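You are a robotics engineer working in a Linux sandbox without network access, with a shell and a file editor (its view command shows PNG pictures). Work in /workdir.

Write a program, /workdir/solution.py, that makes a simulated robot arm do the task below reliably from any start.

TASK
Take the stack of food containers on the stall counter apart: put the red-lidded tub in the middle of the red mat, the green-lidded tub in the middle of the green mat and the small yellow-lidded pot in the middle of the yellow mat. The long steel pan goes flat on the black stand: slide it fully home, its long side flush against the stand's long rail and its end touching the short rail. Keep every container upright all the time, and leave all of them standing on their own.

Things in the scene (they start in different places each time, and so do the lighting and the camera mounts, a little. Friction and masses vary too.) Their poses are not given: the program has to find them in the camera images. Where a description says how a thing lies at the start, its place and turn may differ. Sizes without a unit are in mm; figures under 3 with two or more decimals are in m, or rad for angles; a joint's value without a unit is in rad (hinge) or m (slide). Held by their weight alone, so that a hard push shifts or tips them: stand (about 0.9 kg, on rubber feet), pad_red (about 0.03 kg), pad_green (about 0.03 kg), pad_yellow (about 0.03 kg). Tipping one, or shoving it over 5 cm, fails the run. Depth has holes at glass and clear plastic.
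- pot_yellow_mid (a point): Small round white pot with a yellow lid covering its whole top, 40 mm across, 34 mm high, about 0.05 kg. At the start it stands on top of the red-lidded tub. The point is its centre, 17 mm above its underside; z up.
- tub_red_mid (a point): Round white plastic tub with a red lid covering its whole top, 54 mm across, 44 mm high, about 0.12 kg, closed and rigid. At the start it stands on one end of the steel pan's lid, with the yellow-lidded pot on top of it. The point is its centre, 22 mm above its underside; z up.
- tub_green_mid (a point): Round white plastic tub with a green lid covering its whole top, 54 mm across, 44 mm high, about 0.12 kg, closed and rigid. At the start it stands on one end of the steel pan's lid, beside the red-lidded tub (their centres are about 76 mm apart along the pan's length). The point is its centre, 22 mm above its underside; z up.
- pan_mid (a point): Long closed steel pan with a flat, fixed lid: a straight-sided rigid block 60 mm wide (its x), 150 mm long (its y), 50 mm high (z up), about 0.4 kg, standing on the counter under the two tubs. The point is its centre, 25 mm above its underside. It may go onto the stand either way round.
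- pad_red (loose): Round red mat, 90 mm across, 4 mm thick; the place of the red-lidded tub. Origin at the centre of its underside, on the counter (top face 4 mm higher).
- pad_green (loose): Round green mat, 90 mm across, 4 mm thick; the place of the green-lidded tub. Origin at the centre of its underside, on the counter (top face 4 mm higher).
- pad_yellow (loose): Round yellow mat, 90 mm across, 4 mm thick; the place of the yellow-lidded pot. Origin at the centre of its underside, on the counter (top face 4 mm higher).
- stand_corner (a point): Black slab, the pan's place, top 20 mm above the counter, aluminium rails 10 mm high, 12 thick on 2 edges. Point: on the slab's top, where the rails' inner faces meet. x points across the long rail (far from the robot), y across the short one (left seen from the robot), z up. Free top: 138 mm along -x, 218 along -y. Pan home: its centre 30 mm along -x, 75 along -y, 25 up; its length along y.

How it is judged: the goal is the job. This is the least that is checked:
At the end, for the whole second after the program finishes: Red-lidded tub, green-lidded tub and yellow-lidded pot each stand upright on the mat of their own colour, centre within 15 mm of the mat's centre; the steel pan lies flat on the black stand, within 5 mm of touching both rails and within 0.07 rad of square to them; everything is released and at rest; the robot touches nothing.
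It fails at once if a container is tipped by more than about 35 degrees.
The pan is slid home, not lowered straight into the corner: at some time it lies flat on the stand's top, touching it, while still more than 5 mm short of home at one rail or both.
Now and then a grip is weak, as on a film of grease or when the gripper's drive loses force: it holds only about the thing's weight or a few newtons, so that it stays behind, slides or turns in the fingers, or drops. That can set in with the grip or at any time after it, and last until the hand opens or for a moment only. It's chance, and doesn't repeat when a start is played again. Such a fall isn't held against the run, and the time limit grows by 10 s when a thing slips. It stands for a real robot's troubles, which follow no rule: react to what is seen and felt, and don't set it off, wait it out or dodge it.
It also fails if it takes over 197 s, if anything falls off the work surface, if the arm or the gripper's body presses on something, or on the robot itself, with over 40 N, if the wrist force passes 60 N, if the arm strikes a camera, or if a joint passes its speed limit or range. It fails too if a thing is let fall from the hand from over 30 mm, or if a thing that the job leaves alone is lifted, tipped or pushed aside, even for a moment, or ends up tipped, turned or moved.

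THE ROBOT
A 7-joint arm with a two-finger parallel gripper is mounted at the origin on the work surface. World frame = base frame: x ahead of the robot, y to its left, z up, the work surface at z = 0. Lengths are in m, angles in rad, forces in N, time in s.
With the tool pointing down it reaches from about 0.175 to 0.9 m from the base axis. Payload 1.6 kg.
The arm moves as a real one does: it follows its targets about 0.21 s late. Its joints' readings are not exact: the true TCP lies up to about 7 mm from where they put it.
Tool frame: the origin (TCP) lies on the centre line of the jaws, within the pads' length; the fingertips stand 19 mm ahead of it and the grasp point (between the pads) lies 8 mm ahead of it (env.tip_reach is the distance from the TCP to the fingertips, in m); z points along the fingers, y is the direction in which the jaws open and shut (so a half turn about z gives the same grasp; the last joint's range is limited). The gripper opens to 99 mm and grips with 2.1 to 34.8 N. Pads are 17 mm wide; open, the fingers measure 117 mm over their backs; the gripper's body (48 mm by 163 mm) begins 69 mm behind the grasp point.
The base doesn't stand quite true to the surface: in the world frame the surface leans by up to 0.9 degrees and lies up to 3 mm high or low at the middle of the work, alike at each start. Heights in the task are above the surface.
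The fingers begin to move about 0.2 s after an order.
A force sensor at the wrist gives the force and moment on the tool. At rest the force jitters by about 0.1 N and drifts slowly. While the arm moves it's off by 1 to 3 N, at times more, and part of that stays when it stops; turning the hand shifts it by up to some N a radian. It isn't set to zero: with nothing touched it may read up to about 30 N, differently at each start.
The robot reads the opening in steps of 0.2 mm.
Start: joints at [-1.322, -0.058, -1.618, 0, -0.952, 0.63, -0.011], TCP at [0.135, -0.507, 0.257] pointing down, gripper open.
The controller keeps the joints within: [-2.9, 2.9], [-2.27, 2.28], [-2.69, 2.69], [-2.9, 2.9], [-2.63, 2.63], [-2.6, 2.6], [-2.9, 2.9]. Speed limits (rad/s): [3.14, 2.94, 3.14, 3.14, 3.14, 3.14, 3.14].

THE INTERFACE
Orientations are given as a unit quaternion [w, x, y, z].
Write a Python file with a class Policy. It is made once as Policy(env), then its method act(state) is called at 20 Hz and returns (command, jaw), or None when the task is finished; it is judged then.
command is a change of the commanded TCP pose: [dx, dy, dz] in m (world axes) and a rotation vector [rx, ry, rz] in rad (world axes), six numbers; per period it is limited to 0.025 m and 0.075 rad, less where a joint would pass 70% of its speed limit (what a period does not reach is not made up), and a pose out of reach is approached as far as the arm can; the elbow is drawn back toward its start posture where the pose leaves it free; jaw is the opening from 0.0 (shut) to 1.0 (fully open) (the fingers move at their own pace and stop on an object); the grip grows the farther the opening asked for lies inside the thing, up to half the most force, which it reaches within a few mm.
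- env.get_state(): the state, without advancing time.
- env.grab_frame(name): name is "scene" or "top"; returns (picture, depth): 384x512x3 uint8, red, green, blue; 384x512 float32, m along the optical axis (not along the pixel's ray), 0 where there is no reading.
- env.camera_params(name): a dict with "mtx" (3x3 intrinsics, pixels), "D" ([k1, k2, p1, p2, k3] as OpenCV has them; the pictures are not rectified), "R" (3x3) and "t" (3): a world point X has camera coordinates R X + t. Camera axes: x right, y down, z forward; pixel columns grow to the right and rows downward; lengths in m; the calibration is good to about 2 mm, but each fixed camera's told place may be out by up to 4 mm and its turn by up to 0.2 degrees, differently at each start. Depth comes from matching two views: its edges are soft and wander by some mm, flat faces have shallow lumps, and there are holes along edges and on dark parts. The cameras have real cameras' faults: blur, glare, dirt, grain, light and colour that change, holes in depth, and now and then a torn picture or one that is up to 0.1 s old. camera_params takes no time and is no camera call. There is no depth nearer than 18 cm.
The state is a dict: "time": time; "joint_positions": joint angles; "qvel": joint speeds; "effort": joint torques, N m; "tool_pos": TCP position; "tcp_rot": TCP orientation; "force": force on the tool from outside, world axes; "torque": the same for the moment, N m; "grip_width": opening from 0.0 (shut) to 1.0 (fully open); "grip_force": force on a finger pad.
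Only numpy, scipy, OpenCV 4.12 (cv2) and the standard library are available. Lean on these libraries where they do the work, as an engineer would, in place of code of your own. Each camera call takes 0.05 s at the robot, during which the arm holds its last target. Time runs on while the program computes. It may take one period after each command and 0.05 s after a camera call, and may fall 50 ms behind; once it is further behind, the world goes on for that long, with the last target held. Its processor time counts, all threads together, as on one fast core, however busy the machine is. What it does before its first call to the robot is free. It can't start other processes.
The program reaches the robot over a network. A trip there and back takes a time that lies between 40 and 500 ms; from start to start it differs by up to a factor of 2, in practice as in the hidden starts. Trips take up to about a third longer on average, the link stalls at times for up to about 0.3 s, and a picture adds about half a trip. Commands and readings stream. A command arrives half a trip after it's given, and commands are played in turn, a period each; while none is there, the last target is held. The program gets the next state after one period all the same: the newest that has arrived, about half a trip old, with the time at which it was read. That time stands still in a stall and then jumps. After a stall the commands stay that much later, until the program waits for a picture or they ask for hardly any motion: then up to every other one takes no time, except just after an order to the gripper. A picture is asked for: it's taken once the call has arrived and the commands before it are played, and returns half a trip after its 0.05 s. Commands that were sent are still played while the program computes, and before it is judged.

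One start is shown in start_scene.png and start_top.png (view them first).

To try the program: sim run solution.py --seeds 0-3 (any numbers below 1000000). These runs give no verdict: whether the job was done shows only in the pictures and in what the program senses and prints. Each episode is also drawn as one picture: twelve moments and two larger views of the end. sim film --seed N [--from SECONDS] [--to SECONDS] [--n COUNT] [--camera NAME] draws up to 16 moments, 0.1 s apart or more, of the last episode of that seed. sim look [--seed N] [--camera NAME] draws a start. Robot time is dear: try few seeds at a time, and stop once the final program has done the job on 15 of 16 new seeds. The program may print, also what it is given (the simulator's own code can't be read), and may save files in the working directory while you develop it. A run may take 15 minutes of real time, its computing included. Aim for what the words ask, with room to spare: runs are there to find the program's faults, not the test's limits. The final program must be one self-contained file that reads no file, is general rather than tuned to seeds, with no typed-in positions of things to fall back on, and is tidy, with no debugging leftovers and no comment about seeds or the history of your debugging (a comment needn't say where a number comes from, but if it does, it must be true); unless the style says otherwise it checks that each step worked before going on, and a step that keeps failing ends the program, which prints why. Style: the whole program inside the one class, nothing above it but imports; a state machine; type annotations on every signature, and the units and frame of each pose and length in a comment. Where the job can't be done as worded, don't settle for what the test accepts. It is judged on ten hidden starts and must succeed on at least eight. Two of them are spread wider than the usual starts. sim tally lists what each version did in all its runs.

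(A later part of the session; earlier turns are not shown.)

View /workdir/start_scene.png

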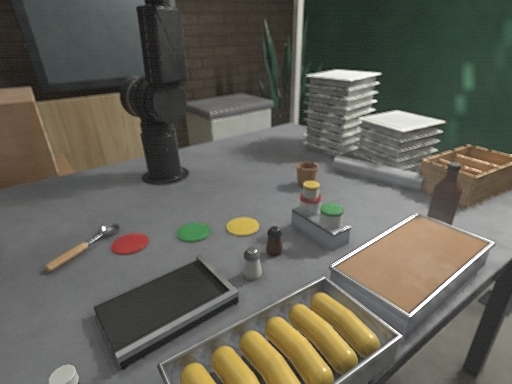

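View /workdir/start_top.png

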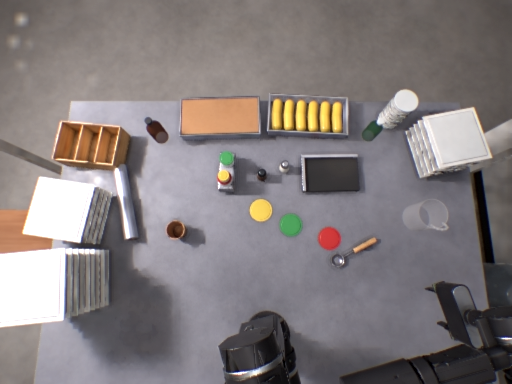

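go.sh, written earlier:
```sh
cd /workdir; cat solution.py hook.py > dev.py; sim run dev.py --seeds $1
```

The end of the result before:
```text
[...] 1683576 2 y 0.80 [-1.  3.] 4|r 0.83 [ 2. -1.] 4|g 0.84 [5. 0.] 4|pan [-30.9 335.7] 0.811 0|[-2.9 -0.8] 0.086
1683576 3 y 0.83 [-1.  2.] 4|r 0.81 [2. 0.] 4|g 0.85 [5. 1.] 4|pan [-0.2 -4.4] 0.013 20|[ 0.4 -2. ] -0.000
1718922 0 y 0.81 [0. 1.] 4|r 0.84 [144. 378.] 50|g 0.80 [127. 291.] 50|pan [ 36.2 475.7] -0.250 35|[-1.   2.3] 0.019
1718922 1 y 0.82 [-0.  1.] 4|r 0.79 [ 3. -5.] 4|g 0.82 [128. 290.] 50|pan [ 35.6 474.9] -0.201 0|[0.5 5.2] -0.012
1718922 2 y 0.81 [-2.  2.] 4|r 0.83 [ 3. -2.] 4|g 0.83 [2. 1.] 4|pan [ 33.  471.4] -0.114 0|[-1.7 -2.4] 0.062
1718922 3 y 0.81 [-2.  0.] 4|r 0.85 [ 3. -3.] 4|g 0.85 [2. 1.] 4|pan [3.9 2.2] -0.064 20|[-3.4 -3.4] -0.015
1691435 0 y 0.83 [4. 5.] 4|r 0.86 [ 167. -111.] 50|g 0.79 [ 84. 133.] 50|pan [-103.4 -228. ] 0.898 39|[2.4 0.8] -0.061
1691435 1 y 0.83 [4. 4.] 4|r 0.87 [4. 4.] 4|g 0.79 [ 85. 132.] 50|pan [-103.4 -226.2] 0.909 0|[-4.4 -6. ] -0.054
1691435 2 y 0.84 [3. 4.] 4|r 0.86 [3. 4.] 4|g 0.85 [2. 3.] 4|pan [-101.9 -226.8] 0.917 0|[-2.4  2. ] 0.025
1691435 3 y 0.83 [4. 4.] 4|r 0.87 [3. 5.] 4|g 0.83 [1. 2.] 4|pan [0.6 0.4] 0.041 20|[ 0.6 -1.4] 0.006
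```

```bash
cd /workdir; bash go.sh 11-18 | grep -v "set_down w.*gf 17.[234] dh -\?[012]\." | sed 's/ stand \[.*//'
```

```text
seed 11: stopped at 197.01 s: out of time (197.01 s, 0.8 s of it while the program computed)
  peaks (forces smoothed over 0.04 s; joint_speed as a share of its limit): {'wrist_N': 16.11, 'joint_speed': 0.43}
  printed:
    ID 1725814
    1.5 survey y:[ 69.1 234.9]@94 g:[ 30.1 172.5]@50 off [0. 0.]
    4.6 choose yellow yaw 3.32 3.32 room [1000.    70.2   80. ]
    22.9 look y:[3.6 4.1]@4 r:[ 44.1 369.9]@50 g:[ 23.9 172.6]@50 p:[  8.7 601.1]@33 yaw -1.452 off [-0.4  2.2]
    25.3 choose red yaw 3.32 3.32 room [48.1 57.6 94. ]
    45.1 look y:[4.2 3.8]@4 r:[6.3 4.4]@4 g:[ 25.  173.9]@50 p:[  9.2 598.9]@0 yaw -1.414 off [-0.7  3.7]
    47.6 choose green yaw 3.32 3.32 room [1000.    68.1   94. ]
    66.3 look y:[4.3 4.3]@4 r:[7.6 4.8]@4 g:[3.8 1.7]@4 p:[  7.5 598.9]@0 yaw -1.483 off [-0.7  4.2]
    69.0 choose pan yaw 3.12 1.46 room [  83.6 1000.    99. ]
    96.5 s, slide (pan): the short rail was not felt
    101.3 look y:[5.  3.4]@4 r:[6.3 4.2]@4 g:[5.4 3. ]@4 p:[ 0.5 13.9]@20 yaw 0.029 off [-0.7  4.2]
    102.6 choose pan yaw 1.49 1.46 room [1000. 1000.   99.]
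    127.2 s, slide (pan): the short rail was not felt
    131.9 look y:[4.7 4.1]@4 r:[5.2 4.9]@4 g:[2.9 2.2]@4 p:[ 1.2 20. ]@20 yaw -0.033 off [-0.7  4.2]
    133.2 choose pan yaw 1.43 1.46 room [1000. 1000.   99.]
    158.2 s, slide (pan): the short rail was not felt
    163.1 look y:[2.6 4.7]@4 r:[6.7 4.7]@4 g:[3.6 1.2]@4 p:[ 4.7 18.4]@20 yaw 0.002 off [-0.7  4.2]
    164.5 choose pan yaw 1.46 1.46 room [1000. 1000.   99.]
    189.5 s, slide (pan): the short rail was not felt
    194.2 look y:[5.1 4.6]@4 r:[6.7 4.7]@4 g:[4.2 1.1]@4 p:[ 4.8 18.2]@20 yaw 0.051 off [-0.7  4.2]
    195.6 choose pan yaw 1.51 1.46 room [1000. 1000.   99.]
seed 12: stopped at 207.01 s: out of time (207.01 s, 0.97 s of it while the program computed)
  peaks (forces smoothed over 0.04 s; joint_speed as a share of its limit): {'wrist_N': 10.47, 'joint_speed': 0.38}
  printed:
    ID 1687386
    2.0 survey y:[153.1  56.3]@94 g:[267.7 464. ]@50 off [0. 0.]
    5.1 choose yellow yaw 2.44 2.44 room [45.7 30.1 80. ]
    24.5 look y:[8.7 2.8]@4 r:[226.8 234.1]@50 g:[267.5 463.8]@50 p:[104.3 458. ]@34 yaw 0.456 off [3.3 4. ]
    26.3 choose yellow yaw 3.49 3.49 room [31.2 30.6 80. ]
    31.7 s, lift (yellow): it slipped out of the hand
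    37.3 look y:[7.  7.7]@4 r:[226.4 233.5]@50 g:[268.2 463.4]@50 p:[106.5 459.7]@34 yaw 0.471 off [3.3 4. ]
    39.1 choose yellow yaw 3.49 3.49 room [35.2 32.1 80. ]
    58.3 look y:[-4.1  3.6]@4 r:[226.5 233.3]@50 g:[267.9 463.6]@50 p:[103.8 459.2]@35 yaw 0.479 off [1.3 6.6]
    60.6 choose red yaw 4.54 4.54 room [24.2 49.  94. ]
    82.3 look y:[-4.8  5.4]@4 r:[0.3 2.5]@4 g:[268. 464.]@50 p:[105.1 462.1]@0 yaw 0.426 off [1.2 6.6]
    85.7 choose green yaw 3.49 3.49 room [61.1 45.2 94. ]
    107.5 look y:[-4.1  4.7]@4 r:[0.4 0.8]@4 g:[4.8 1.3]@4 p:[102.6 460. ]@0 yaw 0.429 off [1.3 6.4]
    111.3 choose pan yaw 1.88 1.45 room [16.9 78.7 91. ]
    140.3 s, slide (pan): the short rail was not felt
    145.6 look y:[-3.2  3.9]@4 r:[-0.2  2.6]@4 g:[5.4 2. ]@4 p:[ 1.2 14.8]@20 yaw -0.001 off [1.3 6.4]
    147.0 choose pan yaw 1.45 1.45 room [88.  79.6 99. ]
    174.6 s, slide (pan): the short rail was not felt
    180.0 look y:[-4.4  4.6]@4 r:[-0.3  1.2]@4 g:[6.  1.8]@4 p:[ 5. 17.]@20 yaw 0.041 off [1.3 6.4]
    181.5 choose pan yaw 1.49 1.45 room [1000.    80.9   99. ]
seed 13: ran (101.44 s, 0.69 s of it while the program computed)
  peaks (forces smoothed over 0.04 s; joint_speed as a share of its limit): {'wrist_N': 15.82, 'joint_speed': 0.38}
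  printed:
    ID 1730875
    1.7 survey y:[-12.9 173.4]@94 g:[146.6 292.7]@50 off [0. 0.]
    4.4 choose yellow yaw 3.32 3.32 room [33.5 46.8 80. ]
    22.6 look y:[1.7 6.1]@4 r:[97.1 71.9]@50 g:[145.7 293.8]@50 p:[-88.1 382.7]@36 yaw -0.731 off [-0.7  3.8]
    24.4 choose red yaw 3.32 3.32 room [25.8 51.7 94. ]
    44.1 look y:[0.3 6. ]@4 r:[1.3 4.8]@4 g:[146.5 293.7]@50 p:[-90.  382.1]@0 yaw -0.673 off [-1.   5.9]
    46.1 choose green yaw 3.32 3.32 room [51.3 84.  94. ]
    65.7 look y:[0.6 6.5]@4 r:[2.3 4.1]@4 g:[ 4.2 -1.5]@4 p:[-89.3 381.9]@0 yaw -0.685 off [-0.9  5. ]
    67.7 choose pan yaw 4.00 4.69 room [21.3 90.  99. ]
    94.8 slide [-9.8  8. ]
    99.9 look y:[-0.2  5.2]@4 r:[1.8 5.2]@4 g:[ 3.9 -2.1]@4 p:[1.3 3.9]@20 yaw -0.043 off [-0.9  5. ]
       gaps [-1.2 -2.2] -0.005
    Done after 99.9 s
seed 14: ran (137.72 s, 0.63 s of it while the program computed)
  peaks (forces smoothed over 0.04 s; joint_speed as a share of its limit): {'wrist_N': 14.12, 'joint_speed': 0.42}
  printed:
    ID 1701628
    2.2 survey y:[ 96.8 367.2]@94 g:[-21.  215.1]@50 off [0. 0.]
    5.3 choose yellow yaw 2.97 2.97 room [53.2 57.2 80. ]
    26.9 look y:[4.  8.8]@4 r:[175.4 128.6]@50 g:[-20.7 215.8]@50 p:[-86.4 559.8]@38 yaw -1.516 off [1.1 6.2]
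    28.3 choose yellow yaw 2.97 2.97 room [54.4 59.7 80. ]
    48.6 look y:[0.6 2.7]@4 r:[174.6 127.3]@50 g:[-21.4 216. ]@50 p:[-85.7 560. ]@37 yaw -1.527 off [1.3 7.5]
    50.9 choose red yaw 3.32 3.32 room [33.5 72.3 94. ]
    73.6 look y:[2.2 1.6]@4 r:[2.8 1.2]@4 g:[-21.5 215.5]@50 p:[-89.3 557. ]@10 yaw -1.511 off [1.  7.8]
    76.0 choose green yaw 3.14 3.14 room [1000.    32.1   94. ]
    97.6 look y:[2.  3.6]@4 r:[3.  0.5]@4 g:[2.2 1.4]@4 p:[-87.1 558.7]@0 yaw -1.504 off [1.1 8.4]
    99.8 choose pan yaw 3.34 1.70 room [ 111.2 1000.    99. ]
    130.4 slide [-3.8  0.3]
    136.2 look y:[1.9 3.5]@4 r:[2.5 1.5]@4 g:[2.6 1.2]@4 p:[1.5 1.5]@20 yaw 0.031 off [1.1 8.4]
       gaps [-2.6 -4.4] 0.014
    Done after 136.2 s
seed 15: ran (113.17 s, 0.71 s of it while the program computed)
  peaks (forces smoothed over 0.04 s; joint_speed as a share of its limit): {'wrist_N': 15.61, 'joint_speed': 0.41}
  printed:
    ID 1708204
    2.3 survey y:[-26.9 101.2]@94 g:[ 162.4 -115.8]@50 off [0. 0.]
    4.9 choose yellow yaw 4.19 4.36 room [35.6 34.2 80. ]
    25.3 look y:[-2.   0.1]@4 r:[ 82.3 261.8]@50 g:[ 162.  -114.9]@50 p:[-87.3 372.2]@35 yaw -0.867 off [-1.1  0.4]
    28.1 choose red yaw 3.32 3.32 room [35.8 82.1 94. ]
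    50.4 look y:[-3.7  1.5]@4 r:[2.9 4.6]@4 g:[ 163.  -115.6]@50 p:[-89.3 372.6]@0 yaw -0.875 off [-0.8  3.2]
    52.4 choose green yaw 3.32 3.32 room [45.6 33.  94. ]
    66.6 set_down w 53.6 gf 17.4 dh 5.2
    73.2 look y:[-3.1 -0.4]@4 r:[3.6 4.6]@4 g:[ 0.8 -2. ]@4 p:[-90.4 372.1]@0 yaw -0.846 off [-0.8  2.1]
    75.0 choose pan yaw 3.63 4.48 room [39.8 93.6 99. ]
    105.7 slide [ 2.7 -0.2]
    111.6 look y:[-1.   0.4]@4 r:[3.3 3.8]@4 g:[ 0.8 -2.1]@4 p:[6.5 1. ]@20 yaw 0.011 off [-0.8  2.1]
       gaps [-6.  -2.2] -0.010
    Done after 111.6 s
seed 16: ran (118.54 s, 0.71 s of it while the program computed)
  peaks (forces smoothed over 0.04 s; joint_speed as a share of its limit): {'wrist_N': 20.26, 'joint_speed': 0.41}
  printed:
    ID 1651446
    2.3 survey y:[ 61.5 106.5]@94 g:[197.1 306.6]@50 off [0. 0.]
    5.0 choose yellow yaw 2.09 2.09 room [53.7 31.7 80. ]
    25.9 look y:[1.8 1. ]@4 r:[163.6 -31.8]@50 g:[198.1 306.7]@50 p:[ -3.4 373.8]@37 yaw 0.002 off [1.2 0.7]
    27.9 choose red yaw 1.92 1.92 room [31.3 58.3 94. ]
    50.8 look y:[-0.   1.1]@4 r:[-1.3 -1.1]@4 g:[198.  307.1]@50 p:[ -4.2 380.5]@20 yaw -0.034 off [0.4 0.6]
    53.0 choose green yaw 1.92 1.92 room [1000.    32.1   94. ]
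    75.7 look y:[0.8 1.2]@4 r:[-1.5 -1. ]@4 g:[ 1.8 -6.5]@4 p:[ -5.  375.6]@0 yaw -0.034 off [0.2 0.6]
    77.9 choose pan yaw 1.63 1.67 room [  65.6 1000.    99. ]
    111.3 slide [-0.3 11.2]
    116.9 look y:[-0.4  1.8]@4 r:[-1.3 -0.8]@4 g:[ 1.3 -6.2]@4 p:[0.4 6.6]@20 yaw -0.003 off [0.2 0.6]
       gaps [-3.3 -6.6] -0.008
    Done after 116.9 s
seed 17: ran (117.57 s, 0.88 s of it while the program computed)
  peaks (forces smoothed over 0.04 s; joint_speed as a share of its limit): {'wrist_N': 19.18, 'joint_speed': 0.43}
  printed:
    ID 1748019
    2.5 survey y:[112.3  -9.2]@94 g:[ 251.3 -439.9]@50 off [0. 0.]
    4.6 choose yellow yaw 2.97 3.14 room [35.2 38.6 80. ]
    25.0 look y:[5.4 6.6]@4 r:[ 206.  -302.5]@50 g:[ 251.2 -440.6]@50 p:[  14.4 -374.7]@37 yaw 0.228 off [0.1 4.9]
    27.5 choose red yaw 1.92 1.92 room [37.2 36.3 94. ]
    51.2 look y:[5.5 5.7]@4 r:[-0.5 -3.4]@4 g:[ 252.  -440.5]@50 p:[  12.6 -369. ]@0 yaw 0.198 off [-1.   4.8]
    52.8 choose green yaw 2.79 2.79 room [89.4 35.7 94. ]
    77.3 look y:[5.9 6.3]@4 r:[-1.3 -3.2]@4 g:[-3.2 -2. ]@4 p:[  11.7 -370.6]@0 yaw 0.217 off [-1.3  3.3]
    79.5 choose pan yaw 1.95 1.74 room [15.6 78.3 91. ]
    109.7 slide [ 2.6 -3.2]
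    116.0 look y:[5.5 5.4]@4 r:[-1.3 -4. ]@4 g:[-2.7 -1.3]@4 p:[0.8 1.4]@20 yaw 0.018 off [-1.3  3.3]
       gaps [-1.5 -1.4] 0.006
    Done after 116.0 s
seed 18: stopped at 197.01 s: out of time (197.01 s, 0.81 s of it while the program computed)
  peaks (forces smoothed over 0.04 s; joint_speed as a share of its limit): {'wrist_N': 13.28, 'joint_speed': 0.42}
  printed:
    ID 1708585
    2.3 survey y:[ -2.9 401.1]@94 g:[ 22.9 148.1]@50 off [0. 0.]
    5.5 choose yellow yaw 2.97 2.97 room [1000.    40.6   80. ]
    27.1 look y:[6.6 2.9]@4 r:[ 73.5 102.4]@50 g:[ 22.8 147.9]@50 p:[-59.5 613. ]@34 yaw 0.934 off [0.5 2.6]
    29.4 choose red yaw 2.97 2.97 room [35.  48.2 94. ]
    51.8 look y:[6.5 2.4]@4 r:[ 2.5 -0.6]@4 g:[ 23.4 148. ]@50 p:[-59.2 612.4]@0 yaw 0.906 off [0.4 2.5]
    54.1 choose green yaw 3.32 3.32 room [1000.    61.7   94. ]
    75.6 look y:[7.4 3.1]@4 r:[ 2.5 -1. ]@4 g:[2.2 4.6]@4 p:[-62.4 612.5]@0 yaw 0.859 off [-1.1  4.3]
    78.7 choose pan yaw 2.63 1.77 room [42.9 41.2 99. ]
    111.5 slide [-1.7  8.7]
    117.3 look y:[8.3 2.7]@4 r:[ 2.6 -0.7]@4 g:[2.1 4.3]@4 p:[ 2.2 10.7]@20 yaw 0.007 off [-1.1  4.3]
       gaps [-3.8 -9.2] 0.008
    118.7 choose pan yaw 1.78 1.77 room [1000. 1000.   99.]
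    147.6 s, slide (pan): the short rail was not felt
    153.3 look y:[6.9 3. ]@4 r:[ 3.5 -0.8]@4 g:[3.1 4.1]@4 p:[ 3.6 21. ]@20 yaw 0.006 off [-1.1  4.3]
    154.8 choose pan yaw 1.77 1.77 room [1000. 1000.   99.]
    184.9 s, slide (pan): the short rail was not felt
    190.9 look y:[7.8 3.7]@4 r:[ 2.9 -0.8]@4 g:[2.7 4.2]@4 p:[ 7.2 21.6]@20 yaw 0.036 off [-1.1  4.3]
    192.4 choose pan yaw 1.80 1.77 room [1000. 1000.   99.]
seed 11 drawn, picture: /workdir/pics/film_32_11.png
seed 12 drawn, picture: /workdir/pics/film_32_12.png
seed 13 drawn, picture: /workdir/pics/film_32_13.png
seed 14 drawn, picture: /workdir/pics/film_32_14.png
seed 15 drawn, picture: /workdir/pics/film_32_15.png
seed 16 drawn, picture: /workdir/pics/film_32_16.png
seed 17 drawn, picture: /workdir/pics/film_32_17.png
seed 18 drawn, picture: /workdir/pics/film_32_18.png
8 run
```

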